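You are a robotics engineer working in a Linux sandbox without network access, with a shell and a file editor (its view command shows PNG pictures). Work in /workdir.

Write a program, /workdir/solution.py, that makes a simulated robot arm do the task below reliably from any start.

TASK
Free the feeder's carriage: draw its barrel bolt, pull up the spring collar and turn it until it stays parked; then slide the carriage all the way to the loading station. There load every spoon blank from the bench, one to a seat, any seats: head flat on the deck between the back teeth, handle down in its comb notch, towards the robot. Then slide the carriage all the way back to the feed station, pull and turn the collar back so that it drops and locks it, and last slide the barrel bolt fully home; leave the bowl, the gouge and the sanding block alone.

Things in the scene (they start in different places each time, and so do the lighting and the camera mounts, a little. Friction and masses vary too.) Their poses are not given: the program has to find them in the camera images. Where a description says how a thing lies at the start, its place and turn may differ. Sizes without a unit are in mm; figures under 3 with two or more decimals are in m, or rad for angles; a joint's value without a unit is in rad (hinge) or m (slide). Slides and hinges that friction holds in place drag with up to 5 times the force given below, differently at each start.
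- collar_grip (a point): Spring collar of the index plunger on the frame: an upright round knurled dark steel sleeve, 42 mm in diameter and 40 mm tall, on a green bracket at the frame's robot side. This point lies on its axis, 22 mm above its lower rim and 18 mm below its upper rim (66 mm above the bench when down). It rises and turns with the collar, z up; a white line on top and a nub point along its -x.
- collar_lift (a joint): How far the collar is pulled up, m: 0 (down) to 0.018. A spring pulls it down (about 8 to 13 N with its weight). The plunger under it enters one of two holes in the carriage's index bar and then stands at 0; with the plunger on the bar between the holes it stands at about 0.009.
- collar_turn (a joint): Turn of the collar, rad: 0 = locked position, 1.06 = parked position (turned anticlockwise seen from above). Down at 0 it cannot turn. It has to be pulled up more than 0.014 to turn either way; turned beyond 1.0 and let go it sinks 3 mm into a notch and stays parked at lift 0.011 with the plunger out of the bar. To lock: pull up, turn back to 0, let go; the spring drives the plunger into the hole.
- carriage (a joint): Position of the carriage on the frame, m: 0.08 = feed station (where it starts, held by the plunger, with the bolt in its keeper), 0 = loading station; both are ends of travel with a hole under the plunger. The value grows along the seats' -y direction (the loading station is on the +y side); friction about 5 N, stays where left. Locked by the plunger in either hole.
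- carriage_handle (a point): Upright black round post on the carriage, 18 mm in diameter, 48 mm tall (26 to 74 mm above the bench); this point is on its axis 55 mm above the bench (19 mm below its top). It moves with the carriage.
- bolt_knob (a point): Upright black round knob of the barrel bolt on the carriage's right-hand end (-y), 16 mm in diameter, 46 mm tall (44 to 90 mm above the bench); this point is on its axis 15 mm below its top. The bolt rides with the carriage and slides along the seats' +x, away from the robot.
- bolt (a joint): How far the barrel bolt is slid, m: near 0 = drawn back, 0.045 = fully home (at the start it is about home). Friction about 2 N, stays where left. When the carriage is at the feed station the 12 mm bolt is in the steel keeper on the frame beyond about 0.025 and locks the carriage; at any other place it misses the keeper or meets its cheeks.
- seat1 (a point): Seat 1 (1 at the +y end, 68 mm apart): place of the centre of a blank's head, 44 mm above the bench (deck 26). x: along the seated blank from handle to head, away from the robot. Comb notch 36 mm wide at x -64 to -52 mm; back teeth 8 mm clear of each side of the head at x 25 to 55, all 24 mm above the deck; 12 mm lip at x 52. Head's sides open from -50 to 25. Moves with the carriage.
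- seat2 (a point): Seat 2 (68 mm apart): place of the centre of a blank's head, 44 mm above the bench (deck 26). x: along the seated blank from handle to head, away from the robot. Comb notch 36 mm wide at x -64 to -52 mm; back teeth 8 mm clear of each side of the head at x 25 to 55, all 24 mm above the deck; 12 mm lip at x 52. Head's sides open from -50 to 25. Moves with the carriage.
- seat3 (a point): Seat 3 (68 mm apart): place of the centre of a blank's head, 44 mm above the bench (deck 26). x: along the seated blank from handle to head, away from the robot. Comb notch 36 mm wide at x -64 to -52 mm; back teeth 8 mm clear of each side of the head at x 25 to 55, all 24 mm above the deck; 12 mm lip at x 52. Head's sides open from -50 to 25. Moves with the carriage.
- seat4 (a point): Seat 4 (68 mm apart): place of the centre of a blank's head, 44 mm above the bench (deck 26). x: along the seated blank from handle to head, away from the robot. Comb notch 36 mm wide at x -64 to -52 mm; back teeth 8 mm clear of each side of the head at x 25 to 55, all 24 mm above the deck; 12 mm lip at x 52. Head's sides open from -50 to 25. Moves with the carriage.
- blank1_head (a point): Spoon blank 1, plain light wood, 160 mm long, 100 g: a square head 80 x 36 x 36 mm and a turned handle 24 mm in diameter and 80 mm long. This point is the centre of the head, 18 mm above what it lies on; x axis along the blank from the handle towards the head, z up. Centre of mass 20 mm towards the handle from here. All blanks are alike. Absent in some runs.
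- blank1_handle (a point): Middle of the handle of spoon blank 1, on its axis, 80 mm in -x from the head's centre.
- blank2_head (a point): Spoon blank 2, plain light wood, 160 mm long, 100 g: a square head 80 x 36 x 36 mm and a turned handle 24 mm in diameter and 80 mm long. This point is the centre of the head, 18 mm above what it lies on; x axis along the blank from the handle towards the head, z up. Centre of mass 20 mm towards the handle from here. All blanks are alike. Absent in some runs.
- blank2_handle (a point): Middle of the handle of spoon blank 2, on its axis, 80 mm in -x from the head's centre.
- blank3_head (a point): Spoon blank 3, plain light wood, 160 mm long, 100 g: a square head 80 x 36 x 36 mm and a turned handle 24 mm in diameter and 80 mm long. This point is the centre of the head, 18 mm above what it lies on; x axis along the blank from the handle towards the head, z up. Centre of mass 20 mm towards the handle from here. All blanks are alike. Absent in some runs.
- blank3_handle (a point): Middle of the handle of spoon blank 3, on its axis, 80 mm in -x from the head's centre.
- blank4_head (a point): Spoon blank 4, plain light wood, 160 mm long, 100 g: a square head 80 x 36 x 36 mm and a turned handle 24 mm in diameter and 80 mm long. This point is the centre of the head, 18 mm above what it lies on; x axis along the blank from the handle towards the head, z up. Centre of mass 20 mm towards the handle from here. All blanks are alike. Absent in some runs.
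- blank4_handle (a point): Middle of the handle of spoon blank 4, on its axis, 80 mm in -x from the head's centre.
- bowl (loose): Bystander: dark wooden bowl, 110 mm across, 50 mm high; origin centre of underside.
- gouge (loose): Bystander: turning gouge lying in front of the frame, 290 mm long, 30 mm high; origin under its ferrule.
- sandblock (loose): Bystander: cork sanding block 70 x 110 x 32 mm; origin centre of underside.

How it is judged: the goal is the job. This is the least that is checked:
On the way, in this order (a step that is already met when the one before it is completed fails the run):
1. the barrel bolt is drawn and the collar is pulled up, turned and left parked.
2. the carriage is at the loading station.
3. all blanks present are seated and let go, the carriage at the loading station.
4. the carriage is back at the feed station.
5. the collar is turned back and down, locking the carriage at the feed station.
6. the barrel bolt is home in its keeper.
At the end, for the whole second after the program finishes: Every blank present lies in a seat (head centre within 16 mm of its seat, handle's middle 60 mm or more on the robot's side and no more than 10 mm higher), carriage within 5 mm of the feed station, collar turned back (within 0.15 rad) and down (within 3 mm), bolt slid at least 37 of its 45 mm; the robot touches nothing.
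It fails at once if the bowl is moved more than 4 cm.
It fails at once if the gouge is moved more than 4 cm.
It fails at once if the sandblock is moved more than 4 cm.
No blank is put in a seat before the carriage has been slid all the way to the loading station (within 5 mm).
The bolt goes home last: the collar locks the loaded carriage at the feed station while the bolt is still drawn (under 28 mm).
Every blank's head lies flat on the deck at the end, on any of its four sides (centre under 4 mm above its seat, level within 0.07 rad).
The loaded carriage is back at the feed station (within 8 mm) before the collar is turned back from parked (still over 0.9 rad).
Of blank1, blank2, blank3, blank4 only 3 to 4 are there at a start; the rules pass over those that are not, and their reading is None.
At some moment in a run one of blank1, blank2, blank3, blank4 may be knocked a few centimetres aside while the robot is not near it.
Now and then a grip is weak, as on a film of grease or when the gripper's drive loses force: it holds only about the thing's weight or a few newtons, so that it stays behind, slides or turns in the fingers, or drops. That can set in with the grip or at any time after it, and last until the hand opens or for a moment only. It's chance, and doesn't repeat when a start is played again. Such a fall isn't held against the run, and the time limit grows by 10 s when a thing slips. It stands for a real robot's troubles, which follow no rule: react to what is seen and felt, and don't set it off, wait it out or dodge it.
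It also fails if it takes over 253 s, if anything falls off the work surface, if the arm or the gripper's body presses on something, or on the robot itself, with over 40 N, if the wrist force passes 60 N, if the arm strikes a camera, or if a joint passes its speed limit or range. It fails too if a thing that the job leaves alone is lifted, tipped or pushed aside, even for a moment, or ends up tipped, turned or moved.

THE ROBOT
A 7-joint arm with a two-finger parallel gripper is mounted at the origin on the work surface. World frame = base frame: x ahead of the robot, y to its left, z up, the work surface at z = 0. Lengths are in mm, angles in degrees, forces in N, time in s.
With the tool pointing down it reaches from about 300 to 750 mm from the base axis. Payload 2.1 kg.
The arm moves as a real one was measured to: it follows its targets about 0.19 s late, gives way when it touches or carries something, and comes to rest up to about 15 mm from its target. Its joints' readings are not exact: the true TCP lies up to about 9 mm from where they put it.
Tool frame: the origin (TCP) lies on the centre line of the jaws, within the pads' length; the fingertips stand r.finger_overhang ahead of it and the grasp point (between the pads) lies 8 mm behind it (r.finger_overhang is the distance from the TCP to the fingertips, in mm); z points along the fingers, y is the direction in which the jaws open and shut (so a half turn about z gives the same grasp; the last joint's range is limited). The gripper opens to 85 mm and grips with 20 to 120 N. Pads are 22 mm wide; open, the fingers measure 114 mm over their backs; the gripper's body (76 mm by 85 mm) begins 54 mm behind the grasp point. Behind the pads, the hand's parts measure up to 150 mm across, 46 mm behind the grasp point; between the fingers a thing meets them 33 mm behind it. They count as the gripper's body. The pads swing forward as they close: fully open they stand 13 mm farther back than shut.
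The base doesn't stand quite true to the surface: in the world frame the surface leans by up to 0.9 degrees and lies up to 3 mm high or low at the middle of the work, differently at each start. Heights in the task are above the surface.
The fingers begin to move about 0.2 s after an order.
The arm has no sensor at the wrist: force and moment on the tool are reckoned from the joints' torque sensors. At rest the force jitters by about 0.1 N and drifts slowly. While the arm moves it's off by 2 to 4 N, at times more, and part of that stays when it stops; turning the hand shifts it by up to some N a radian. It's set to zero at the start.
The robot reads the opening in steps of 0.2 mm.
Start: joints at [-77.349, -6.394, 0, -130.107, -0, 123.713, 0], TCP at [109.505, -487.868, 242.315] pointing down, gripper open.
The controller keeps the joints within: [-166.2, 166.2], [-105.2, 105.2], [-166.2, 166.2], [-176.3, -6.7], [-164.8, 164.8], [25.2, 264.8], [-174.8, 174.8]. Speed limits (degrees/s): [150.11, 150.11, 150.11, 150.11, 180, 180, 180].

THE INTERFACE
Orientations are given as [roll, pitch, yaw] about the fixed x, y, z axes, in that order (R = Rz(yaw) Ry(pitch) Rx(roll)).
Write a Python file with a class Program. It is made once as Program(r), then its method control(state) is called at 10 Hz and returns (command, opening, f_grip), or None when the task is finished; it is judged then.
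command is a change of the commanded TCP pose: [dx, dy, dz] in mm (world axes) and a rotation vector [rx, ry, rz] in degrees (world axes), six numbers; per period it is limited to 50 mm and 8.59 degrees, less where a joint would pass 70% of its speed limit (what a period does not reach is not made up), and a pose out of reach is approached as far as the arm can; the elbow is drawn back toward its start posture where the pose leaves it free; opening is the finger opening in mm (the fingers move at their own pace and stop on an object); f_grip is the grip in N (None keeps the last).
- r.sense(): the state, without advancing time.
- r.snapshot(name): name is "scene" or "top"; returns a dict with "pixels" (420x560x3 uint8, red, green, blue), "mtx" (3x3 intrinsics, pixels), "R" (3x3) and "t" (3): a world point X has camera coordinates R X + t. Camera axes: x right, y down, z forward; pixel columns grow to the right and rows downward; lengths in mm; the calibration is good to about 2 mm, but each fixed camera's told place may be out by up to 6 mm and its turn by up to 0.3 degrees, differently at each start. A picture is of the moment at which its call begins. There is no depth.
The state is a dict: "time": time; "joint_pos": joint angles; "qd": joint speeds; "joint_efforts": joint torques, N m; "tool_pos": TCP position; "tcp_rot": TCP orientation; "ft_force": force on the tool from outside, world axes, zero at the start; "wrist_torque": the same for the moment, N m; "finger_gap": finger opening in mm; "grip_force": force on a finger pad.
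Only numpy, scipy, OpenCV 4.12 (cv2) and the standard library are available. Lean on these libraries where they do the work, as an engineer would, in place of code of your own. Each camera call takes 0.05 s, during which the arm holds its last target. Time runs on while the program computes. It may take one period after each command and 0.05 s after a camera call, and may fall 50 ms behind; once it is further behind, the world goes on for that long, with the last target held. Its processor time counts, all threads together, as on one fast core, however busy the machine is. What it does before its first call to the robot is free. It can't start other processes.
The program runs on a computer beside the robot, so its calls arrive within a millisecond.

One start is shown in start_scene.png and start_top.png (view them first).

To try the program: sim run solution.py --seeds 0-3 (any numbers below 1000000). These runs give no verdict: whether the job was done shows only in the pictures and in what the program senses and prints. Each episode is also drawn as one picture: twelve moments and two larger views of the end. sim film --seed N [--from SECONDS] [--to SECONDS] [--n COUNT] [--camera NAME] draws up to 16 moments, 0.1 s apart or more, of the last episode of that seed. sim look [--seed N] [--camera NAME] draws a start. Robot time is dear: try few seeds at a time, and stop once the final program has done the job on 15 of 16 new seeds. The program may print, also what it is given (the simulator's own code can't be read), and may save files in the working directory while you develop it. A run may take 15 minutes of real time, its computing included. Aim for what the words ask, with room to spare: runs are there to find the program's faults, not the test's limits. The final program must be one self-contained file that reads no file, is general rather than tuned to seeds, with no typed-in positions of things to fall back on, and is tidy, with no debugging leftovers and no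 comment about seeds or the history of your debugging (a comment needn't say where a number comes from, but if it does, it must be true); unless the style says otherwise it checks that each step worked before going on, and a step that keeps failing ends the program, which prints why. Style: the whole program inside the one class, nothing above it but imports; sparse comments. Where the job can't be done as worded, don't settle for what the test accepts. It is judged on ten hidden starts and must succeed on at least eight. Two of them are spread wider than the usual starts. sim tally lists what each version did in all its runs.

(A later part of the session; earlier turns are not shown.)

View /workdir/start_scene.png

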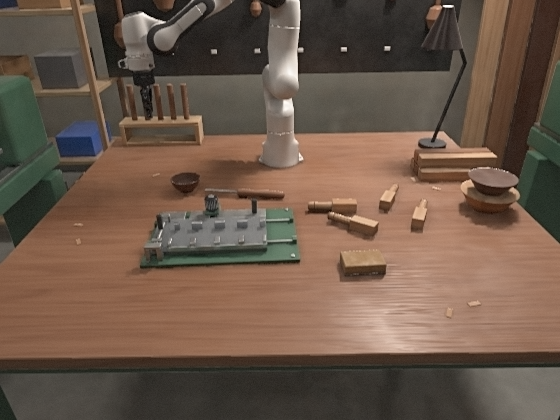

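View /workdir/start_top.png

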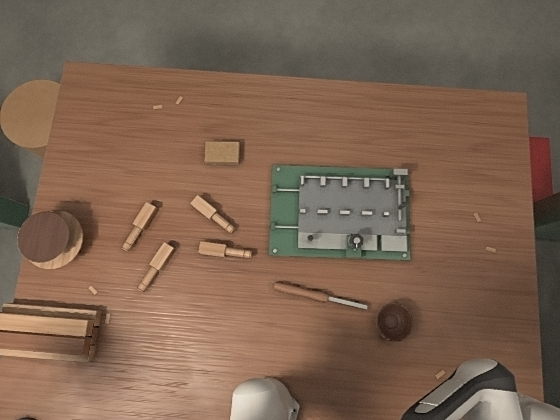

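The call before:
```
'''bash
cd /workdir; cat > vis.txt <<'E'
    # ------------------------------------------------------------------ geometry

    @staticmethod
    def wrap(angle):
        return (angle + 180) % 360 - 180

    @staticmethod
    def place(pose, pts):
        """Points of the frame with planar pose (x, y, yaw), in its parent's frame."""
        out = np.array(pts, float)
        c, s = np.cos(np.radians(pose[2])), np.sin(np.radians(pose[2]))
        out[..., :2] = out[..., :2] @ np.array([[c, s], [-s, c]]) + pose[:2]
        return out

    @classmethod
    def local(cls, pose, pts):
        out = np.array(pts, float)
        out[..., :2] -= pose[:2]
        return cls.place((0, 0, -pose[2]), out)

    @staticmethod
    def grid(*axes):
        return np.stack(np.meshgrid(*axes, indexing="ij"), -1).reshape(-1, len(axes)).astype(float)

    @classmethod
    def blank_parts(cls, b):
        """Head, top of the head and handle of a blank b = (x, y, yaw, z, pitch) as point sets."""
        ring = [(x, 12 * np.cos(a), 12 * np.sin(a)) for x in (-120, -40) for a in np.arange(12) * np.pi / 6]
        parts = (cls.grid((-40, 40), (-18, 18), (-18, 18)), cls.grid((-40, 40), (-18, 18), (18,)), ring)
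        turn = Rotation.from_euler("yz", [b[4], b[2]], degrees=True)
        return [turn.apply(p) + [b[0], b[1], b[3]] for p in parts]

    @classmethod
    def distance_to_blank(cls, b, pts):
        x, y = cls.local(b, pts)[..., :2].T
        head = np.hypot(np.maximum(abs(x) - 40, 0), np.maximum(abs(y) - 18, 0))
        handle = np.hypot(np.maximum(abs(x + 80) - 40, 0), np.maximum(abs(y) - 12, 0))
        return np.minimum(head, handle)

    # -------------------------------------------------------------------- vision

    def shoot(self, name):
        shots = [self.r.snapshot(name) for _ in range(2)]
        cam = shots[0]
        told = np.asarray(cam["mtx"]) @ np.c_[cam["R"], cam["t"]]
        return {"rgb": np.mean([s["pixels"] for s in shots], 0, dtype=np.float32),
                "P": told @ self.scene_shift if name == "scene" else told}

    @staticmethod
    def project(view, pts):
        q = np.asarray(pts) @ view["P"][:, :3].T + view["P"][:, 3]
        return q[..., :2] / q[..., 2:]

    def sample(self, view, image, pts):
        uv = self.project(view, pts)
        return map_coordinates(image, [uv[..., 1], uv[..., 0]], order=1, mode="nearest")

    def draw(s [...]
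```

View /workdir/a.png

```text
0 [ 9.3 -8.5] 0.75 [0.56, 0.45, 0.95, 0.94, 0.61, 0.56, 0.57, 0.43, 0.46]
   rej [367.8 206.1 148.8  18.    0. ] 0.55645865
   rej [519.1 449.7  57.5  18.    0. ] 0.4532407
       [444.4 280.1 225.2  18.    0. ] [ 1.3  1.  -0.1 -2.4  5.9] 0.89 [ 6.7 -0.8 14.7] 0.77
       [565.2 218.3 187.2  18.    0. ] [-0.   0.6 -0.9 -6.   3.1] 0.91 [ 9.9 -1.4 -0.9] 0.87
   rej [420.9 614.  315.4  18.    0. ] 0.6106725
   rej [367.8 205.9 148.6  18.    0. ] 0.5611825
   rej [367.7 206.1 149.   18.    0. ] 0.57261
   rej [518.6 448.8 237.4  18.    0. ] 0.42697895
   rej [519.8 450.8  57.4  18.    0. ] 0.4613511
1 [-28.2   0.1] 0.76 [0.26, 0.74, 0.94, 0.93, 0.95, 0.7, 0.24, 0.71, 0.39]
   rej [462.2 451.4 127.9  18.    0. ] 0.25549138
   rej [177.4 704.8  86.3  18.    0. ] 0.73676866
       [344.1 354.7 184.   18.    0. ] [ 1.3 -1.1 -2.4  8.2  6. ] 0.92 [-13.5   7.4  -0.1] 0.91
       [426.2 134.8 177.7  18.    0. ] [ 1.5  0.5 -1.2  3.8  5.1] 0.93 [-6.   3.8 -1.8] 0.93
       [623.2 294.5  -6.5  18.    0. ] [0.3 2.1 0.8 2.2 0.7] 0.89 [-1.3  6.5  0.8] 0.92
   rej [404.7 609.  300.8  18.    0. ] 0.7011981
   rej [462.7 451.9 127.8  18.    0. ] 0.23942631
   rej [179.3 573.1 246.5  18.    0. ] 0.7097927
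   rej [189.6 588.8 161.3  18.    0. ] 0.39179635
2 [-4.9  3.9] 0.73 [0.31, 0.95, 0.95, 0.97, 0.7, 0.45, 0.65, 0.51, 0.17]
   rej [476.6 228.7 194.2  18.    0. ] 0.30977947
       [661.4  45.2 279.5  18.    0. ] [-0.   0.3  1.2 -0.1  3.5] 0.93 [ 0.3 -0.3  6.6] 0.91
       [451.5 372.1 328.5  18.    0. ] [-0.7 -1.   1.1  3.5  2.9] 0.92 [-2.1 -3.7  1.9] 0.87
       [494.9  69.8 330.8  18.    0. ] [ 0.1  0.4  0.6 -0.8  1.1] 0.92 [1.2 1.6 3. ] 0.86
   rej [174.5 605.3 269.1  18.    0. ] 0.7029171
   rej [205.  602.3 267.4  18.    0. ] 0.44539696
   rej [446.9 603.3 231.   18.    0. ] 0.6519866
   rej [271.6 671.1 355.8  18.    0. ] 0.51389945
   rej [474.5 227.8 198.2  18.    0. ] 0.17161608
3 [-4.7 -4. ] 0.87 [0.97, 0.96, 0.96, 0.5, 0.61, 0.62, 0.24, 0.31, 0.31]
       [383.6 272.4 119.7  18.    0. ] [-0.5 -5.   1.3  2.4  2.1] 0.95 [-5.8 -3.9 -0.2] 0.91
       [642.5 149.6   5.6  18.    0. ] [0.1 0.5 0.2 0.1 1.9] 0.94 [ 2.3  2.  -1. ] 0.92
       [547.7 261.7 172.6  18.    0. ] [ 2.3 -1.6  0.3  0.5  3.3] 0.95 [ 0.2 -0.1  1.2] 0.94
   rej [172.4 690.9  87.3  18.    0. ] 0.50490177
   rej [180.1 603.1  78.3  18.    0. ] 0.6143498
   rej [395.2 604.9 297.9  18.    0. ] 0.62060165
   rej [549.5 260.7 354.3  18.    0. ] 0.24148375
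   rej [386.1 274.6 298.2  18.    0. ] 0.31054825
   rej [386.2 275.9 298.2  18.    0. ] 0.305614
4 [2.2 3.8] 0.69 [0.33, 0.95, 0.95, 0.97, 0.61, 0.48, 0.34, 0.61, 0.29]
   rej [480.3 264.6  31.1  18.    0. ] 0.32910448
       [537.6 165.4 221.9  18.    0. ] [ 1.2  1.1  0.  -4.2  3.3] 0.95 [7.8 0.1 4. ] 0.93
       [574.2 322.2 331.7  18.    0. ] [-3.9 -0.2 -0.6 -0.9  1.2] 0.95 [ 2.9 -4.4  0.3] 0.93
       [342.2 414.6 189.3  18.    0. ] [ 0.3  2.7 -0.2 -9.2  1. ] 0.96 [15.2 -4.8 -0.3] 0.95
   rej [535.4 708.5 408.3  18.    0. ] 0.61297584
   rej [172.7 601.6 270.5  18.    0. ] 0.48433083
   rej [570.4 322.9 150.4  18.    0. ] 0.33943743
   rej [368.2 619.8 186.8  18.    0. ] 0.60973585
   rej [480.5 263.8  30.7  18.    0. ] 0.29199535
5 [-17.5   0.2] 0.85 [0.97, 0.24, 0.95, 0.73, 0.74, 0.39, 0.21, 0.24, 0.52]
       [593.6 302.  119.7  18.    0. ] [ 0.7  2.1 -0.4 -3.8  0.7] 0.91 [ 5.3  4.5 -1.8] 0.9
   rej [534.2 459.1 112.4  18.    0. ] 0.23629242
       [546.1 172.7   5.2  18.    0. ] [ 0.4  1.2  0.7 -2.5  3.1] 0.92 [7.8 4.3 0.6] 0.9
   rej [169.7 698.   85.8  18.    0. ] 0.7343557
   rej [445.2 600.6 -34.5  18.    0. ] 0.7371868
   rej [187.4 624.6 270.1  18.    0. ] 0.38627577
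   rej [518.5 666.4 382.9  18.    0. ] 0.21158463
   rej [534.7 460.4 112.4  18.    0. ] 0.24040306
   rej [179.1 581.   78.1  18.    0. ] 0.5170001
6 [-5.1  2.2] 0.76 [0.62, 0.94, 0.93, 0.92, 0.54, 0.21, 0.57, 0.19, 0.66]
   rej [163.8 689.3  90.   18.    0. ] 0.6229423
       [451.9 206.3 278.8  18.    0. ] [-0.   0.9  0.3 -1.1  2.1] 0.92 [2.  1.  4.6] 0.85
       [489.9  64.  246.3  18.    0. ] [ 0.4 -0.   0.1 -4.2  0.2] 0.89 [ 9.2 -1.5  3.2] 0.79
       [622.3 314.6   3.1  18.    0. ] [ 1.   1.  -0.5 -3.7 -1.3] 0.88 [ 8.2 -1.1 -0.6] 0.81
   rej [160.2 625.2 265.   18.    0. ] 0.5357686
   rej [153.2 618.9  90.1  18.    0. ] 0.21144646
   rej [486.6 625.8 354.1  18.    0. ] 0.5677963
   rej [178.1 570.7 169.6  18.    0. ] 0.19391423
   rej [765.2 202.8  92.7  18.    0. ] 0.66164595
7 [4.1 1.5] 0.76 [0.93, 0.93, 0.96, 0.43, 0.27, 0.65, 0.56, 0.79, 0.69]
       [589.3 149.9 216.4  18.    0. ] [ 2.2  1.7 -0.4 -7.9  3.1] 0.91 [14.9  1.2  1.2] 0.87
       [492.7 343.5 220.3  18.    0. ] [ 0.8  1.9 -0.4 -6.6  2. ] 0.92 [11.4 -0.5  0. ] 0.86
       [396.8 242.8  74.7  18.    0. ] [ 0.2  0.8  0.1 -5.8  3.1] 0.94 [11.9 -1.  -6.8] 0.85
   rej [171.2 689.6  86.8  18.    0. ] 0.42635125
   rej [790.4 176.6 265.6  18.    0. ] 0.2723531
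   rej [776.5 199.7  99.7  18.    0. ] 0.64762765
   rej [185.9 679.2 181.7  18.    0. ] 0.55937165
   rej [780.7 148.3 183.6  18.    0. ] 0.79362774
   rej [777.5 218.3   5.2  18.    0. ] 0.6864791
8 [-10.5   4.7] 0.77 [0.95, 0.96, 0.96, 0.96, 0.59, 0.66, 0.25, 0.45, 0.45]
       [568.2 171.8 163.1  18.    0. ] [ 0.3  1.  -0.8 -1.3  1.9] 0.95 [ 0.5  1.8 -1.3] 0.96
       [429.1 324.   70.5  18.    0. ] [-1.1 -1.4  0.2 14.3 -3.7] 0.87 [-31.6  12.6  10.6] 0.76
       [614.8 290.5 142.6  18.    0. ] [-0.8 -0.  -0.4  1.2  1.9] 0.95 [-4.9  2.  -0.8] 0.92
       [350.2 356.7  84.2  18.    0. ] [  0.4   2.6   0.4  -8.4 -10.1] 0.86 [ 20.1 -10.   15.2] 0.62
   rej [166.1 606.7 269.9  18.    0. ] 0.59344363
   rej [485.1 651.2 404.5  18.    0. ] 0.6638253
   rej [340.1 612.2 549.4  18.    0. ] 0.24908894
   rej [196.3 603.6 268.5  18.    0. ] 0.45307654
   rej [380.3 635.1 342.1  18.    0. ] 0.44590443
9 [-14.    1.3] 0.79 [0.56, 0.95, 0.93, 0.47, 0.91, 0.94, 0.78, 0.63, 0.71]
   rej [183.3 696.5  91.7  18.    0. ] 0.56126523
       [455.8 289.3 116.2  18.    0. ] [ 0.4  0.6 -0.4 -3.8  2.9] 0.84 [ 6.6 -0.5 -2.5] 0.67
       [368.9 377.4 190.4  18.    0. ] [ 0.1  0.3 -0.8 -1.7  2.6] 0.9 [ 1.8 -1.  -1.1] 0.84
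   rej [165.  672.5  90.2  18.    0. ] 0.47400212
       [580.9 251.8 233.2  18.    0. ] [ 1.8  2.   0.3 -6.5  4.2] 0.63 [13.9 -1.5 15. ] 0.44
       [646.2 203.4  84.4  18.    0. ] [ 1.7  1.2 -0.3 -5.7  0.7] 0.73 [10.8 -0.1 -1.3] 0.56
   rej [195.  602.4  76.6  18.    0. ] 0.7844915
   rej [128.5 599.7 263.6  18.    0. ] 0.6310248
   rej [739.2 256.6 279.5  18.    0. ] 0.7145741
10 [-1.9  6.4] 0.72 [0.97, 0.97, 0.97, 0.97, 0.66, 0.6, 0.68, 0.71, 0.67]
       [435.9 208.2  56.3  18.    0. ] [-0.3 -0.6 -0.  -0.5  1.7] 0.96 [ 0.1 -1.7 -3.4] 0.93
       [472.9 351.7 120.2  18.    0. ] [ 0.1 -0.2 -0.1 -1.2  1.7] 0.9 [ 1.7 -1.3 -0.3] 0.78
       [573.  429.7  76.6  18.    0. ] [-0.3 -1.3 -0.5 -0.   4.8] 0.94 [ 0.  -1.1 -8.9] 0.9
       [666.4 237.3  93.4  18.    0. ] [ 1.   0.4  2.1 -5.1 -6.4] 0.64 [ 8.7 -6.6 14.2] 0.36
   rej [169.7 699.3  86.7  18.    0. ] 0.65589464
   rej [425.  606.9 314.9  18.    0. ] 0.60075706
   rej [764.7 188.6  83.3  18.    0. ] 0.68139017
   rej [175.4 699.   97.2  18.    0. ] 0.71289015
   rej [738.6 172.8 265.   18.    0. ] 0.67339826
11 [-3.8 -4.5] 0.78 [0.93, 0.66, 0.94, 0.94, 0.93, 0.63, 0.71, 0.57, 0.28]
       [438.8  92.  347.5  18.    0. ] [ -2.2   3.1   1.3 -17.5   6.7] 0.9 [28.   0.2  2.6] 0.75
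   rej [164.4 605.9 268.3  18.    0. ] 0.6600069
       [406.4 362.6 117.7  18.    0. ] [ 1.3  1.9 -0.8 -8.6  3.5] 0.93 [15.9 -2.  -4.2] 0.86
       [544.4 452.3  -0.3  18.    0. ] [ 1.7  3.6  0.2 -8.6 -0.1] 0.92 [17.4 -0.9 -0.3] 0.88
       [567.7  93.  173.   18.    0. ] [ 1.1  1.   0.2 -7.2 -0.5] 0.9 [11.6  0.7  0.5] 0.82
   rej [354.1 651.7 132.8  18.    0. ] 0.6281552
   rej [527.5 677.2 387.6  18.    0. ] 0.7141407
   rej [171.7 569.3  74.9  18.    0. ] 0.56621933
   rej [450.  101.8 154.5  18.    0. ] 0.27661932
12 [-3.8 -1.1] 0.76 [0.32, 0.94, 0.95, 0.95, 0.73, 0.52, 0.68, 0.71, 0.28]
   rej [671.3 108.7 263.2  18.    0. ] 0.3233344
       [460.1 302.  220.9  18.    0. ] [  1.1   2.1  -0.1 -13.3   1.9] 0.92 [20.3 -5.8  1.8] 0.85
       [478.2 215.7  30.4  18.    0. ] [ 1.6  1.1 -0.8 -9.7 -3.5] 0.88 [17.2 -6.8 -2.2] 0.71
       [515.4 447.4   4.4  18.    0. ] [ 1.  -0.2 -3.2 -1.8 -8.5] 0.91 [11.8 -7.2  0.5] 0.83
   rej [173.2 685.2  85.2  18.    0. ] 0.7279531
   rej [517.7 655.8 374.9  18.    0. ] 0.51877797
   rej [695.8  51.3 266.5  18.    0. ] 0.677315
   rej [203.9 572.1 266.1  18.    0. ] 0.708339
   rej [674.2 108.2 265.2  18.    0. ] 0.27741247
13 [-9.1 -0.4] 0.83 [0.37, 0.22, 0.95, 0.42, 0.52, 0.58, 0.22, 0.32, 0.24]
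   rej [554.6 141.1 198.7  18.    0. ] 0.36772478
   rej [466.  317.6 138.8  18.    0. ] 0.22188908
       [481.  411.5   6.5  18.    0. ] [-0.3  0.1 -0.2 -2.2  1.1] 0.94 [ 3.5 -1.8 -2. ] 0.93
   rej [173.7 693.6  88.1  18.    0. ] 0.42261988
   rej [268.  667.5 351.1  18.    0. ] 0.51580983
   rej [444.8 607.7 231.   18.    0. ] 0.5798043
   rej [465.8 317.4 138.8  18.    0. ] 0.21700513
   rej [553.2 140.7 198.7  18.    0. ] 0.31997228
   rej [465.7 317.  139.3  18.    0. ] 0.23769432
14 [-2.9 -2.5] 0.74 [0.97, 0.97, 0.96, 0.97, 0.58, 0.37, 0.71, 0.49, 0.5]
       [445.6 240.6 106.6  18.    0. ] [  1.6   1.6  -1.1 -10.9   5.6] 0.9 [ 21.   -0.5 -11.7] 0.74
       [624.5 257.6 106.4  18.    0. ] [-0.1 -0.1  0.2  0.  -0.3] 0.86 [-4.5  0.1  4. ] 0.57
       [310.5 388.2 208.6  18.    0. ] [ 0.3  3.1 -1.5 -8.6  4.6] 0.95 [11.7 -1.6  1.3] 0.89
       [526.  273.7  99.5  18.    0. ] [ 1.4 -0.1 -1.2 -7.3  6.8] 0.78 [ 11.9  -5.1 -11.1] 0.36
   rej [164.1 607.1 273.   18.    0. ] 0.5752919
   rej [364.8 634.3 186.   18.    0. ] 0.36805582
   rej [524.8 711.1 406.7  18.    0. ] 0.7082013
   rej [195.  669.1  93.6  18.    0. ] 0.48785585
   rej [318.9 703.3 495.7  18.    0. ] 0.49859232
15 [6.8 0. ] 0.8 [0.24, 0.94, 0.97, 0.95, 0.54, 0.34, 0.7, 0.47, 0.23]
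   rej [415.7 263.6 136.9  18.    0. ] 0.24429065
       [607.  232.4 235.5  18.    0. ] [-1.3  0.2 -0.3 -0.1  3. ] 0.92 [-1.7 -0.2  4.2] 0.89
       [521.9 128.9 135.4  18.    0. ] [ 0.3 -0.5 -0.3 -0.7  2.1] 0.92 [ 0.8 -0.7 -1.9] 0.86
       [524.8 392.4  16.6  18.    0. ] [-1.2 -1.8 -0.6  2.9 -0.8] 0.92 [-8.9 -2.3 -1.3] 0.88
   rej [520.7 681.5 389.5  18.    0. ] 0.54307413
   rej [173.4 590.2 269.4  18.    0. ] 0.33863807
   rej [364.  656.2 136.7  18.    0. ] 0.70238817
   rej [626.5 252.9  48.1  18.    0. ] 0.46532255
   rej [415.8 265.2 137.6  18.    0. ] 0.22794789
16 [-0.8 11.6] 0.74 [0.96, 0.97, 0.97, 0.97, 0.58, 0.63, 0.52, 0.84, 0.79]
       [564.8 241.9 288.1  18.    0. ] [ 1.5  1.3  0.6 -7.7  2.9] 0.92 [13.8 -2.3  3.9] 0.84
       [390.9 387.1 114.8  18.    0. ] [ 0.5  1.3 -0.3 -5.8  1.8] 0.96 [10.7 -2.4 -1.6] 0.93
       [371.5 206.6 306.3  18.    0. ] [ 0.   1.   0.2 -5.6  2.4] 0.95 [10.7 -3.4  1.5] 0.9
       [646.6 295.3 103.4  18.    0. ] [ 1.7  0.1 -0.6 -6.5  2.6] 0.92 [12.  -4.2 -3.7] 0.82
   rej [168.8 684.7  85.2  18.    0. ] 0.57862294
   rej [525.3 675.8 392.7  18.    0. ] 0.63305116
   rej [327.8 673.  507.4  18.    0. ] 0.5197289
       [183.6 699.3 180.6  18.    0. ] [  6.4 -20.8  25.1  36.5 -26.1] 0.56 [-3.2 -2.  11.5] 0.52
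   rej [199.2 562.8 264.8  18.    0. ] 0.78722656
17 [10.2 -7.9] 0.86 [0.89, 0.97, 0.93, 0.96, 0.7, 0.91, 0.65, 0.87, 0.65]
       [144.9 623.2 266.2  18.    0. ] [16.5 -9.6  1.6  9.1 19.8] 0.66 [-45.7  -1.3 -12. ] 0.51
       [448.2  69.4 320.1  18.    0. ] [-0.1  0.6  0.6 -0.8  2. ] 0.94 [1.3 0.7 3.6] 0.91
       [460.1 240.1 239.9  18.    0. ] [ 0.3  0.7 -0.1  1.   3.6] 0.94 [-1.6  1.5  5.8] 0.93
       [675.7  76.8 299.8  18.    0. ] [-0.4  0.5  1.   0.7  2.1] 0.94 [-1.2  0.5  4.4] 0.94
   rej [144.3 617.  257.9  18.    0. ] 0.7031938
       [156.8 631.8  90.4  18.    0. ] [ 5.4 -4.3 -1.7  5.4 -2.8] 0.59 [ 16.5  20.5 -31.3] 0.53
   rej [177.4 566.  194.4  18.    0. ] 0.65120685
       [190.9 605.4 261.9  18.    0. ] [-24.2  10.  -16.8  -6.    6.6] 0.52 [-10.6  28.4  -2.9] 0.39
   rej [387.3 613.5 299.9  18.    0. ] 0.64945513
18 [0.8 5.4] 0.84 [0.97, 0.96, 0.97, 0.42, 0.65, 0.62, 0.23, 0.29, 0.38]
       [513.3 297.6 159.9  18.    0. ] [ 1.5 -0.3 -0.9 -3.   4.6] 0.96 [ 8.3 -3.5 -0.4] 0.94
       [491.4 489.7  84.6  18.    0. ] [ 0.4  0.6 -0.2 -3.9  2.7] 0.95 [ 6.8 -3.6 -3.9] 0.92
       [465.2 120.9 286.7  18.    0. ] [ 0.9  1.1  0.5 -6.6  2.5] 0.95 [12.3 -0.9  4.4] 0.86
   rej [591.8 150.7 182.4  18.    0. ] 0.42018235
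   rej [174.2 690.2  94.   18.    0. ] 0.6494656
   rej [505.7 634.8 360.3  18.    0. ] 0.62012285
   rej [183.5 678.6  96.2  18.    0. ] 0.22523683
   rej [591.6 149.6 181.6  18.    0. ] 0.28787696
   rej [173.7 600.   81.9  18.    0. ] 0.3770643
19 [-18.1  -5.3] 0.79 [0.94, 0.95, 0.94, 0.91, 0.46, 0.4, 0.65, 0.53, 0.63]
       [527.7 105.2  16.6  18.    0. ] [ 0.5  0.  -0.5 -2.1  0.3] 0.91 [ 6.4 -0.7 -3.2] 0.86
       [354.5 340.7  52.9  18.    0. ] [-0.3  0.3  0.4 -2.7  2.9] 0.88 [ 5.1 -1.8 -6. ] 0.65
       [473.  281.8 126.4  18.    0. ] [-0.   1.1 -0.1 -1.6 -0.1] 0.9 [ 0.1  4.2 -0.9] 0.76
       [528.9 374.8 292.2  18.    0. ] [ 0.   0.5  0.9 -2.5  4.6] 0.88 [ 2.1 -0.3  4. ] 0.74
   rej [172.3 606.8 269.2  18.    0. ] 0.46331382
   rej [752.1 262.3  90.   18.    0. ] 0.39557904
   rej [740.  277.4 261.8  18.    0. ] 0.652718
   rej [754.7 266.5  89.   18.    0. ] 0.533937
   rej [744.6 220.8 182.6  18.    0. ] 0.6326914
20 [-10.3   4.9] 0.84 [0.97, 0.97, 0.97, 0.62, 0.55, 0.83, 0.63, 0.45, 0.69]
       [451.1  69.5 215.3  18.    0. ] [  1.9   1.    0.  -12.3   2.2] 0.96 [22.5 -0.1  1.3] 0.93
       [431.2 254.3 339.5  18.    0. ] [  1.    2.4   0.3 -12.3   0.9] 0.96 [16.5 -0.7  0.5] 0.91
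       [489.5 416.5 128.   18.    0. ] [  2.2   4.   -0.6 -13.9   2.1] 0.96 [23.6 -3.9 -1.6] 0.93
   rej [167.5 687.8  87.6  18.    0. ] 0.6190233
   rej [524.5 661.7 382.6  18.    0. ] 0.5464184
       [261.9 694.2 363.2  18.    0. ] [ 3.  12.9 11.5 -1.5  9. ] 0.54 [ 7.7 26.1  8.6] 0.82
   rej [175.5 687.8 100.4  18.    0. ] 0.6342192
   rej [169.7 578.3  86.7  18.    0. ] 0.45435268
   rej [257.1 610.4 333.4  18.    0. ] 0.68994725
21 [-14.6  -6.5] 0.81 [0.94, 0.95, 0.95, 0.95, 0.79, 0.72, 0.64, 0.51, 0.75]
       [443.8 246.8 182.7  18.    0. ] [-2.5 -2.2  0.6 17.8 -8.1] 0.88 [-39.6  11.3  -6.2] 0.8
       [357.4 307.   70.8  18.    0. ] [-0.4 -0.9  0.1 -0.7  2. ] 0.84 [-0.2 -4.7 -2.5] 0.6
       [380.1 397.2 152.7  18.    0. ] [ 0.2 -0.1  0.1 -1.2  0.5] 0.95 [ 3.6 -2.4  0.5] 0.95
       [622.7 346.6 299.3  18.    0. ] [ 0.7  1.9  1.1 -3.1  1.8] 0.92 [4.7 2.5 3.8] 0.87
   rej [174.2 691.6  84.1  18.    0. ] 0.79446006
   rej [488.4 655.3 399.5  18.    0. ] 0.71926814
   rej [206.6 598.5 266.2  18.    0. ] 0.6394892
   rej [378.4 646.8 525.2  18.    0. ] 0.51241726
   rej [782.3 278.4 263.7  18.    0. ] 0.7480947
22 [-6.9  7.5] 0.73 [0.96, 0.97, 0.96, 0.95, 0.36, 0.63, 0.61, 0.67, 0.27]
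       [596.  388.6  26.5  18.    0. ] [-3.3 -0.2  1.1 -6.7  5.5] 0.94 [ 5.4 -1.9 -2.3] 0.85
       [588.4 169.4  62.4  18.    0. ] [ 1.1  0.7 -0.3 -4.5  2.4] 0.95 [ 8.4  0.2 -4.1] 0.91
       [419.  149.7 242.3  18.    0. ] [ 0.3  0.6 -0.  -2.1  2.8] 0.94 [3.4 0.5 4.8] 0.88
       [371.9 272.4 247.3  18.    0. ] [ 0.2  0.6 -0.  -3.2  2.5] 0.93 [ 5.9 -1.1  5.1] 0.85
   rej [174.5 689.2  87.2  18.    0. ] 0.35582167
   rej [525.2 668.5 384.7  18.    0. ] 0.62965643
   rej [184.9 668.1 186.4  18.    0. ] 0.6102665
   rej [718.2 225.2  86.3  18.    0. ] 0.6702906
   rej [585.1 388.3 212.4  18.    0. ] 0.2670238
23 [-13.3   9.1] 0.79 [0.97, 0.37, 0.98, 0.33, 0.73, 0.21, 0.7, 0.51, 0.37]
       [492.6 177.1  90.8  18.    0. ] [ 0.9  0.6 -0.5 -4.5  1.7] 0.97 [ 9.  -0.1 -4.3] 0.96
   rej [687.9 175.7  98.4  18.    0. ] 0.37415695
       [609.7 268.  318.9  18.    0. ] [ 0.9  1.4  0.5 -6.3  2. ] 0.89 [14.8 -6.9  0.9] 0.77
   rej [176.6 600.3 270.4  18.    0. ] 0.32516885
   rej [540.5 696.9 400.5  18.    0. ] 0.7336642
   rej [675.4 252.4 460.5  18.    0. ] 0.20733958
   rej [318.2 670.7 514.2  18.    0. ] 0.69930613
   rej [269.5 672.6 356.2  18.    0. ] 0.51164997
   rej [687.3 175.6  98.8  18.    0. ] 0.3734914
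24 [ 2.1 -8.1] 0.81 [0.34, 0.98, 0.96, 0.84, 0.66, 0.39, 0.84, 0.19, 0.26]
   rej [550.9 242.7 305.2  18.    0. ] 0.33701324
       [427.1 166.6 103.8  18.    0. ] [ 0.3  0.6 -0.3 -1.8  1.6] 0.96 [ 2.9  1.3 -2.8] 0.92
       [591.5 346.5 141.7  18.    0. ] [-0.1  0.1 -0.5 -0.   2.5] 0.94 [-0.9  0.4 -1.2] 0.91
       [160.8 702.4  82.5  18.    0. ] [  7.7 -10.8   2.4  38.2 -21. ] 0.43 [ 14.3  34.6 -12.7] 0.46
   rej [200.5 626.6 271.6  18.    0. ] 0.655962
   rej [177.3 572.2 156.1  18.    0. ] 0.39292032
       [196.6 577.5 266.6  18.    0. ] [-11.6  10.1  -2.3  13.9   6.2] 0.62 [-54.1  18.9  -7.6] 0.67
   rej [558.  239.5 130.1  18.    0. ] 0.18866545
   rej [551.  242.1 305.1  18.    0. ] 0.26396674
25 [ 6.  -0.9] 0.96 [0.52, 0.19, 0.92, 0.41, 0.67, 0.65, 0.36, 0.16, 0.2]
   rej [573.8 291.7  26.1  18.    0. ] 0.5215833
   rej [361.7 205.8 233.6  18.    0. ] 0.19365954
       [448.  342.8 253.9  18.    0. ] [ 0.7  2.1  0.2 -2.9  1.2] 0.72 [6.2 5.1 2.8] 0.68
   rej [165.2 603.6 271.8  18.    0. ] 0.4143601
   rej [530.2 693.2 397.7  18.    0. ] 0.6680242
   rej [306.8 690.  505.5  18.    0. ] 0.6506119
   rej [572.  271.4 208.2  18.    0. ] 0.35665274
   rej [362.3 206.6 233.1  18.    0. ] 0.15552932
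   rej [567.3 283.3  27.5  18.    0. ] 0.19563085
26 [9.8 4. ] 0.87 [0.95, 0.94, 0.94, 0.78, 0.8, 0.56, 0.28, 0.29, 0.22]
       [662.1 236.5   6.2  18.    0. ] [ 1.3  1.  -0.  -5.1 -0. ] 0.93 [ 9.5 -0.7 -0.1] 0.9
       [400.9 248.2 319.8  18.    0. ] [-0.3  1.3  0.7 -3.1  2.7] 0.92 [ 5.9 -1.1  3. ] 0.86
       [434.7 333.6 253.4  18.    0. ] [ 1.9  1.6  1.1 -3.7  2.2] 0.91 [ 7.9 -0.2  4.8] 0.8
   rej [148.1 609.6 264.6  18.    0. ] 0.7808907
       [461.8 604.  336.3  18.    0. ] [-3.9  8.7 15.6 -0.5 25.1] 0.58 [-43.3  17.7   2. ] 0.63
   rej [184.2 613.7 274.   18.    0. ] 0.56236434
   rej [512.6 673.7 392.1  18.    0. ] 0.28322488
   rej [176.4 573.7 168.2  18.    0. ] 0.2866363
   rej [435.9 334.9  74.8  18.    0. ] 0.22431356
27 [0.4 6.8] 0.81 [0.33, 0.96, 0.95, 0.66, 0.53, 0.52, 0.39, 0.47, 0.29]
   rej [604.2  96.   24.1  18.    0. ] 0.3312568
       [483.4 229.5 208.6  18.    0. ] [ 0.4  0.4 -0.3 -1.8  3. ] 0.95 [1.7 0.3 1.4] 0.92
       [385.3 413.  205.6  18.    0. ] [ 0.1  0.6 -0.7 -1.3  2.1] 0.95 [ 0.1 -0.3  0.4] 0.92
   rej [170.9 595.9 273.6  18.    0. ] 0.6649029
   rej [515.7 649.7 373.2  18.    0. ] 0.5331017
   rej [203.4 686.3  94.4  18.    0. ] 0.5161562
   rej [770.6 261.4 102.   18.    0. ] 0.39349532
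   rej [768.3 257.6 103.2  18.    0. ] 0.47217387
   rej [605.2  96.3 384.3  18.    0. ] 0.29254824
28 [-6.8  0.6] 0.84 [0.4, 0.95, 0.97, 0.62, 0.67, 0.73, 0.7, 0.42, 0.4]
   rej [525.5 123.2 298.1  18.    0. ] 0.40086794
       [515.3 333.3 214.3  18.    0. ] [ 1.   1.5 -0.6 -3.3  2.3] 0.92 [5.5 1.  0.9] 0.88
       [325.4 294.3 172.2  18.    0. ] [ 0.1  1.8 -0.3 -5.4  0.2] 0.96 [ 8.7  1.  -0.5] 0.94
   rej [161.4 687.1  86.3  18.    0. ] 0.6186118
   rej [525.7 699.7 396.3  18.    0. ] 0.66737664
   rej [361.  656.2 138.7  18.    0. ] 0.72786033
   rej [177.3 694.4 175.   18.    0. ] 0.6988803
   rej [191.  591.  267.2  18.    0. ] 0.41866803
   rej [525.3 122.9 298.   18.    0. ] 0.4008854
29 [-2.3 -2.3] 0.8 [0.95, 0.92, 0.94, 0.51, 0.93, 0.7, 0.4, 0.56, 0.31]
       [369.  339.6 137.1  18.    0. ] [  0.5   4.2  -0.6 -13.3  -2.6] 0.89 [33.9 -6.7 -0.8] 0.81
       [506.2 242.3 133.6  18.    0. ] [  1.5   1.8   0.6 -10.   -1.1] 0.82 [-0.9 13.7  2.9] 0.7
       [373.8 215.4 316.   18.    0. ] [  0.5   2.4   0.3 -11.2  -0. ] 0.9 [17.8  5.9  3. ] 0.75
   rej [166.6 606.5 273.6  18.    0. ] 0.5088248
       [655.2 239.3  86.3  18.    0. ] [  3.1   1.8  -1.  -10.6   2.9] 0.91 [20.3 -1.3 -6.3] 0.86
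   rej [527.2 707.2 408.9  18.    0. ] 0.7036627
   rej [194.6 596.7 268.6  18.    0. ] 0.40093505
   rej [353.3 632.5 176.3  18.    0. ] 0.56351906
   rej [505.5 242.9 340.1  18.    0. ] 0.31226248
30 [-4.7  4.2] 0.84 [0.97, 0.96, 0.96, 0.56, 0.73, 0.56, 0.72, 0.7, 0.01]
       [496.1 341.1 122.3  18.    0. ] [  2.3   4.5  -0.5 -13.    0.9] 0.96 [18.9  1.2  0. ] 0.91
       [624.5 341.6 309.1  18.    0. ] [ -0.2   5.2  -0.6 -13.1   2. ] 0.92 [18.4 -1.3  0.2] 0.84
       [345.1 263.5 330.1  18.    0. ] [  0.5   3.5   0.3 -14.3   1.5] 0.95 [24. -1.  0.] 0.91
   rej [164.2 600.2 270.7  18.    0. ] 0.5626961
   rej [528.8 688.1 396.2  18.    0. ] 0.7256938
   rej [312.9 679.1 507.1  18.    0. ] 0.56231934
   rej [259.1 695.3 360.7  18.    0. ] 0.7165982
   rej [193.9 557.6 267.6  18.    0. ] 0.7037632
   rej [615.6 344.7 128.3  18.    0. ] 0.012170315
31 [-21.9  -4.6] 0.8 [0.97, 0.97, 0.97, 0.98, 0.66, 0.52, 0.51, 0.2, 0.61]
       [423.2 101.6 275.2  18.    0. ] [ 1.   2.6  0.8 -8.4  5.9] 0.85 [16.   4.5 11.3] 0.6
       [419.3 475.   63.8  18.    0. ] [-0.   0.2  0.2 -0.6  2.6] 0.96 [ 0.2  1.1 -3.5] 0.94
       [517.7 108.9 261.4  18.    0. ] [-0.6 -0.4 -0.2  3.  -1.5] 0.86 [-6.   0.9 -2.6] 0.61
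       [633.2 204.7 316.4  18.    0. ] [ 0.   0.4  0.6 -0.5  1. ] 0.95 [0.4 0.6 1.7] 0.89
   rej [176.3 697.6  87.8  18.    0. ] 0.66453475
   rej [505.8 645.5 365.9  18.    0. ] 0.52050424
   rej [272.3 674.9 360.3  18.    0. ] 0.505733
   rej [176.6 607.7 264.3  18.    0. ] 0.19788939
   rej [190.6 574.7  74.1  18.    0. ] 0.6138021
32 [-21.6  -9.5] 0.81 [0.94, 0.95, 0.94, 0.61, 0.6, 0.47, 0.57, 0.47, 0.31]
       [408.  392.7 213.3  18.    0. ] [ 1.8  3.  -0.9 -5.7  3.1] 0.94 [13.4  2.2  2. ] 0.93
       [351.8 280.9 320.8  18.    0. ] [ 0.1  1.8  0.3 -6.   1. ] 0.93 [8.5 2.5 1.8] 0.88
       [582.  333.1   9.3  18.    0. ] [-2.3 -0.2  0.1 -4.4  2.6] 0.96 [ 6.4 -1.2 -2.2] 0.94
   rej [166.3 696.1  86.   18.    0. ] 0.6093112
   rej [195.7 689.7  91.1  18.    0. ] 0.59649396
   rej [260.5 673.  353.6  18.    0. ] 0.47032154
   rej [772.4 260.5 268.3  18.    0. ] 0.572379
   rej [766.6 251.8 272.3  18.    0. ] 0.4735738
   rej [607.2 356.7 177.3  18.    0. ] 0.31274885
33 [-7.7  2.9] 0.82 [0.97, 0.97, 0.96, 0.96, 0.87, 0.85, 0.57, 0.41, 0.56]
       [478.1 182.8   5.6  18.    0. ] [ 0.4  1.3  0.5 -4.5  1.5] 0.87 [21.3  9.8  4.2] 0.81
       [644.8 195.3 352.   18.    0. ] [ 1.8  1.3  0.4 -8.9  0.8] 0.91 [16.6 -1.6  0.7] 0.89
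       [380. 368. 122.  18.   0.] [ 0.3  0.2 -0.4 -2.7  3.1] 0.94 [ 4.2 -1.5 -2.2] 0.87
       [561.4 401.1  -0.3  18.    0. ] [ 0.5  2.1  1.2 -5.2  3. ] 0.93 [10.5  0.6  0.4] 0.87
       [167.4 698.7  86.6  18.    0. ] [  7.1  -6.1   0.1  35.8 -18.6] 0.56 [-31.1 -11.8  10.5] 0.35
       [389.8 600.9 295.3  18.    0. ] [  8.2   9.7   6.8  18.  -15.3] 0.65 [ -7.  -13.4  13.1] 0.47
   rej [436.8 581.6 315.4  18.    0. ] 0.5729853
   rej [170.4 612.1 266.4  18.    0. ] 0.40643227
   rej [533.3 675.4 383.9  18.    0. ] 0.558653
34 [-1.2  0.6] 0.8 [0.95, 0.96, 0.97, 0.97, 0.66, 0.77, 0.65, 0.78, 0.84]
       [661.4 262.9  -6.1  18.    0. ] [  0.3   3.4   3.2 -11.5  16.2] 0.87 [12.3  1.6 -0.3] 0.67
       [561.6  68.4 197.9  18.    0. ] [ 1.   0.6 -0.6 -3.3  3.9] 0.87 [ 4.5  1.9 -0.9] 0.72
       [505.2 126.3  39.   18.    0. ] [-0.3 -0.8 -0.5 -2.1  1.5] 0.82 [ 1.7 -5.8 -4.9] 0.64
       [522.1 329.9  58.4  18.    0. ] [-0.5 -0.8  0.1 -0.8  1.2] 0.88 [-0.2 -2.8 -1. ] 0.76
   rej [165.4 603.6 271.8  18.    0. ] 0.66078055
   rej [533.7 701.8 405.3  18.    0. ] 0.7718705
   rej [424.  596.  316.1  18.    0. ] 0.6477138
   rej [199.7 560.3 265.3  18.    0. ] 0.7790711
       [182.  692.1 187.8  18.    0. ] [  4.8 -15.8  16.6  25.7 -11.3] 0.57 [-11.7  -9.1  20.7] 0.6
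35 [-7.  -3.8] 0.86 [0.32, 0.84, 0.96, 0.95, 0.56, 0.34, 0.38, 0.28, 0.65]
   rej [416.5 379.8 301.4  18.    0. ] 0.3166017
       [164.5 698.7  87.7  18.    0. ] [  2.2  15.   -2.7  -6.6 -20.9] 0.44 [ 27.4  39.  -32.4] 0.61
       [656.4 171.6  34.5  18.    0. ] [ 0.6  0.1 -0.2 -4.6  2. ] 0.92 [ 6.5 -2.4 -2.3] 0.87
       [480.8  91.5 282.6  18.    0. ] [ 0.   0.5  0.2 -2.1  2.4] 0.91 [1.5 0.4 1.8] 0.82
   rej [502.7 643.8 362.   18.    0. ] 0.5611485
   rej [416.4 382.9 121.7  18.    0. ] 0.3438378
   rej [180.9 618.8 270.3  18.    0. ] 0.37913066
   rej [417.1 378.2 300.9  18.    0. ] 0.27941316
   rej [178.1 579.2  76.9  18.    0. ] 0.649104
36 [-3.4  8.5] 0.88 [0.94, 0.95, 0.94, 0.97, 0.31, 0.67, 0.31, 0.61, 0.31]
       [389.4 216.  291.3  18.    0. ] [-0.8  1.5 -0.1 -3.4  1.8] 0.87 [5.3 1.2 2.7] 0.69
       [586.3 201.7  22.   18.    0. ] [ 0.5  0.4  0.  -4.   2.9] 0.91 [ 4.4 -0.9 -2.2] 0.86
       [436.5 316.2 281.   18.    0. ] [-0.   0.3 -0.1 -0.1 -0.3] 0.85 [-0.7  0.8 -1.2] 0.7
       [533.5 401.2 148.2  18.    0. ] [ 1.   1.  -0.4 -4.2  0.9] 0.93 [ 8.5 -1.7 -1. ] 0.88
   rej [370.1 625.6 188.3  18.    0. ] 0.3109309
   rej [533.2 707.4 405.8  18.    0. ] 0.6746773
   rej [170.5 604.3 267.6  18.    0. ] 0.3080727
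   rej [316.2 703.1 495.6  18.    0. ] 0.6096126
   rej [387.6 219.9 111.7  18.    0. ] 0.31257713
37 [-4.8  6.3] 1.01 [0.95, 0.42, 0.94, 0.39, 0.59, 0.09, 0.43, 0.38, 0.2]
       [480.3 197.   19.8  18.    0. ] [ -1.9  -0.4  -0.2 -10.3   2.7] 0.95 [18.3 -1.7 -2.6] 0.9
   rej [482.  324.6 261.   18.    0. ] 0.41905123
       [650.9 151.9  22.9  18.    0. ] [ -4.   -1.4   0.2 -11.2   2.1] 0.93 [13.3 -4.1 -2.1] 0.89
   rej [174.7 609.3 267.8  18.    0. ] 0.38936263
   rej [380.9 605.5 291.9  18.    0. ] 0.58680964
   rej [477.7 196.  200.9  18.    0. ] 0.08881259
   rej [487.8 329.6 265.1  18.    0. ] 0.42591208
   rej [477.4 335.1  72.1  18.    0. ] 0.38338435
   rej [638.6 147.2 203.3  18.    0. ] 0.20468634
38 [-21.6  -9.8] 0.78 [0.39, 0.96, 0.96, 0.97, 0.34, 0.72, 0.73, 0.39, 0.12]
   rej [393.  406.5 173.4  18.    0. ] 0.39218992
       [491.6 200.6 256.7  18.    0. ] [ 1.6  2.   0.2 -3.  -3.1] 0.76 [ 6.1  4.  -5.4] 0.47
       [405.7 209.9 297.   18.    0. ] [  1.    4.2   1.2 -16.7   6.5] 0.89 [29.2  0.2  8.3] 0.77
       [562.8 127.3 109.1  18.    0. ] [ 1.4  3.2 -1.  -5.8  1. ] 0.83 [ 9.4  7.8 -3.3] 0.71
   rej [176.1 601.5 272.3  18.    0. ] 0.3386706
   rej [542.5 701.3 399.1  18.    0. ] 0.72222584
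   rej [375.6 643.  142.2  18.    0. ] 0.7252105
   rej [392.1 406.7 173.3  18.    0. ] 0.3913747
   rej [392.9 404.3 353.7  18.    0. ] 0.11728227
39 [3.8 6.8] 0.86 [0.95, 0.26, 0.94, 0.42, 0.54, 0.55, 0.24, 0.21, 0.72]
       [386.6 481.5  95.2  18.    0. ] [-0.1 -0.7 -0.1  1.3  1.8] 0.94 [-5.2  2.  -1.3] 0.91
   rej [459.2 246.2 174.8  18.    0. ] 0.2644784
       [628.9  72.5 343.5  18.    0. ] [-0.1 -0.6 -0.1  0.4  0.5] 0.93 [ 0.8 -2.  -0.1] 0.92
   rej [171.4 681.7  86.4  18.    0. ] 0.41831207
   rej [510.6 653.7 374.2  18.    0. ] 0.5354699
   rej [182.7 675.  179.9  18.    0. ] 0.55316746
   rej [458.7 246.5 173.6  18.    0. ] 0.23928595
   rej [462.  249.5 354.5  18.    0. ] 0.20561367
   rej [711.1 264.6 269.4  18.    0. ] 0.71546316
```

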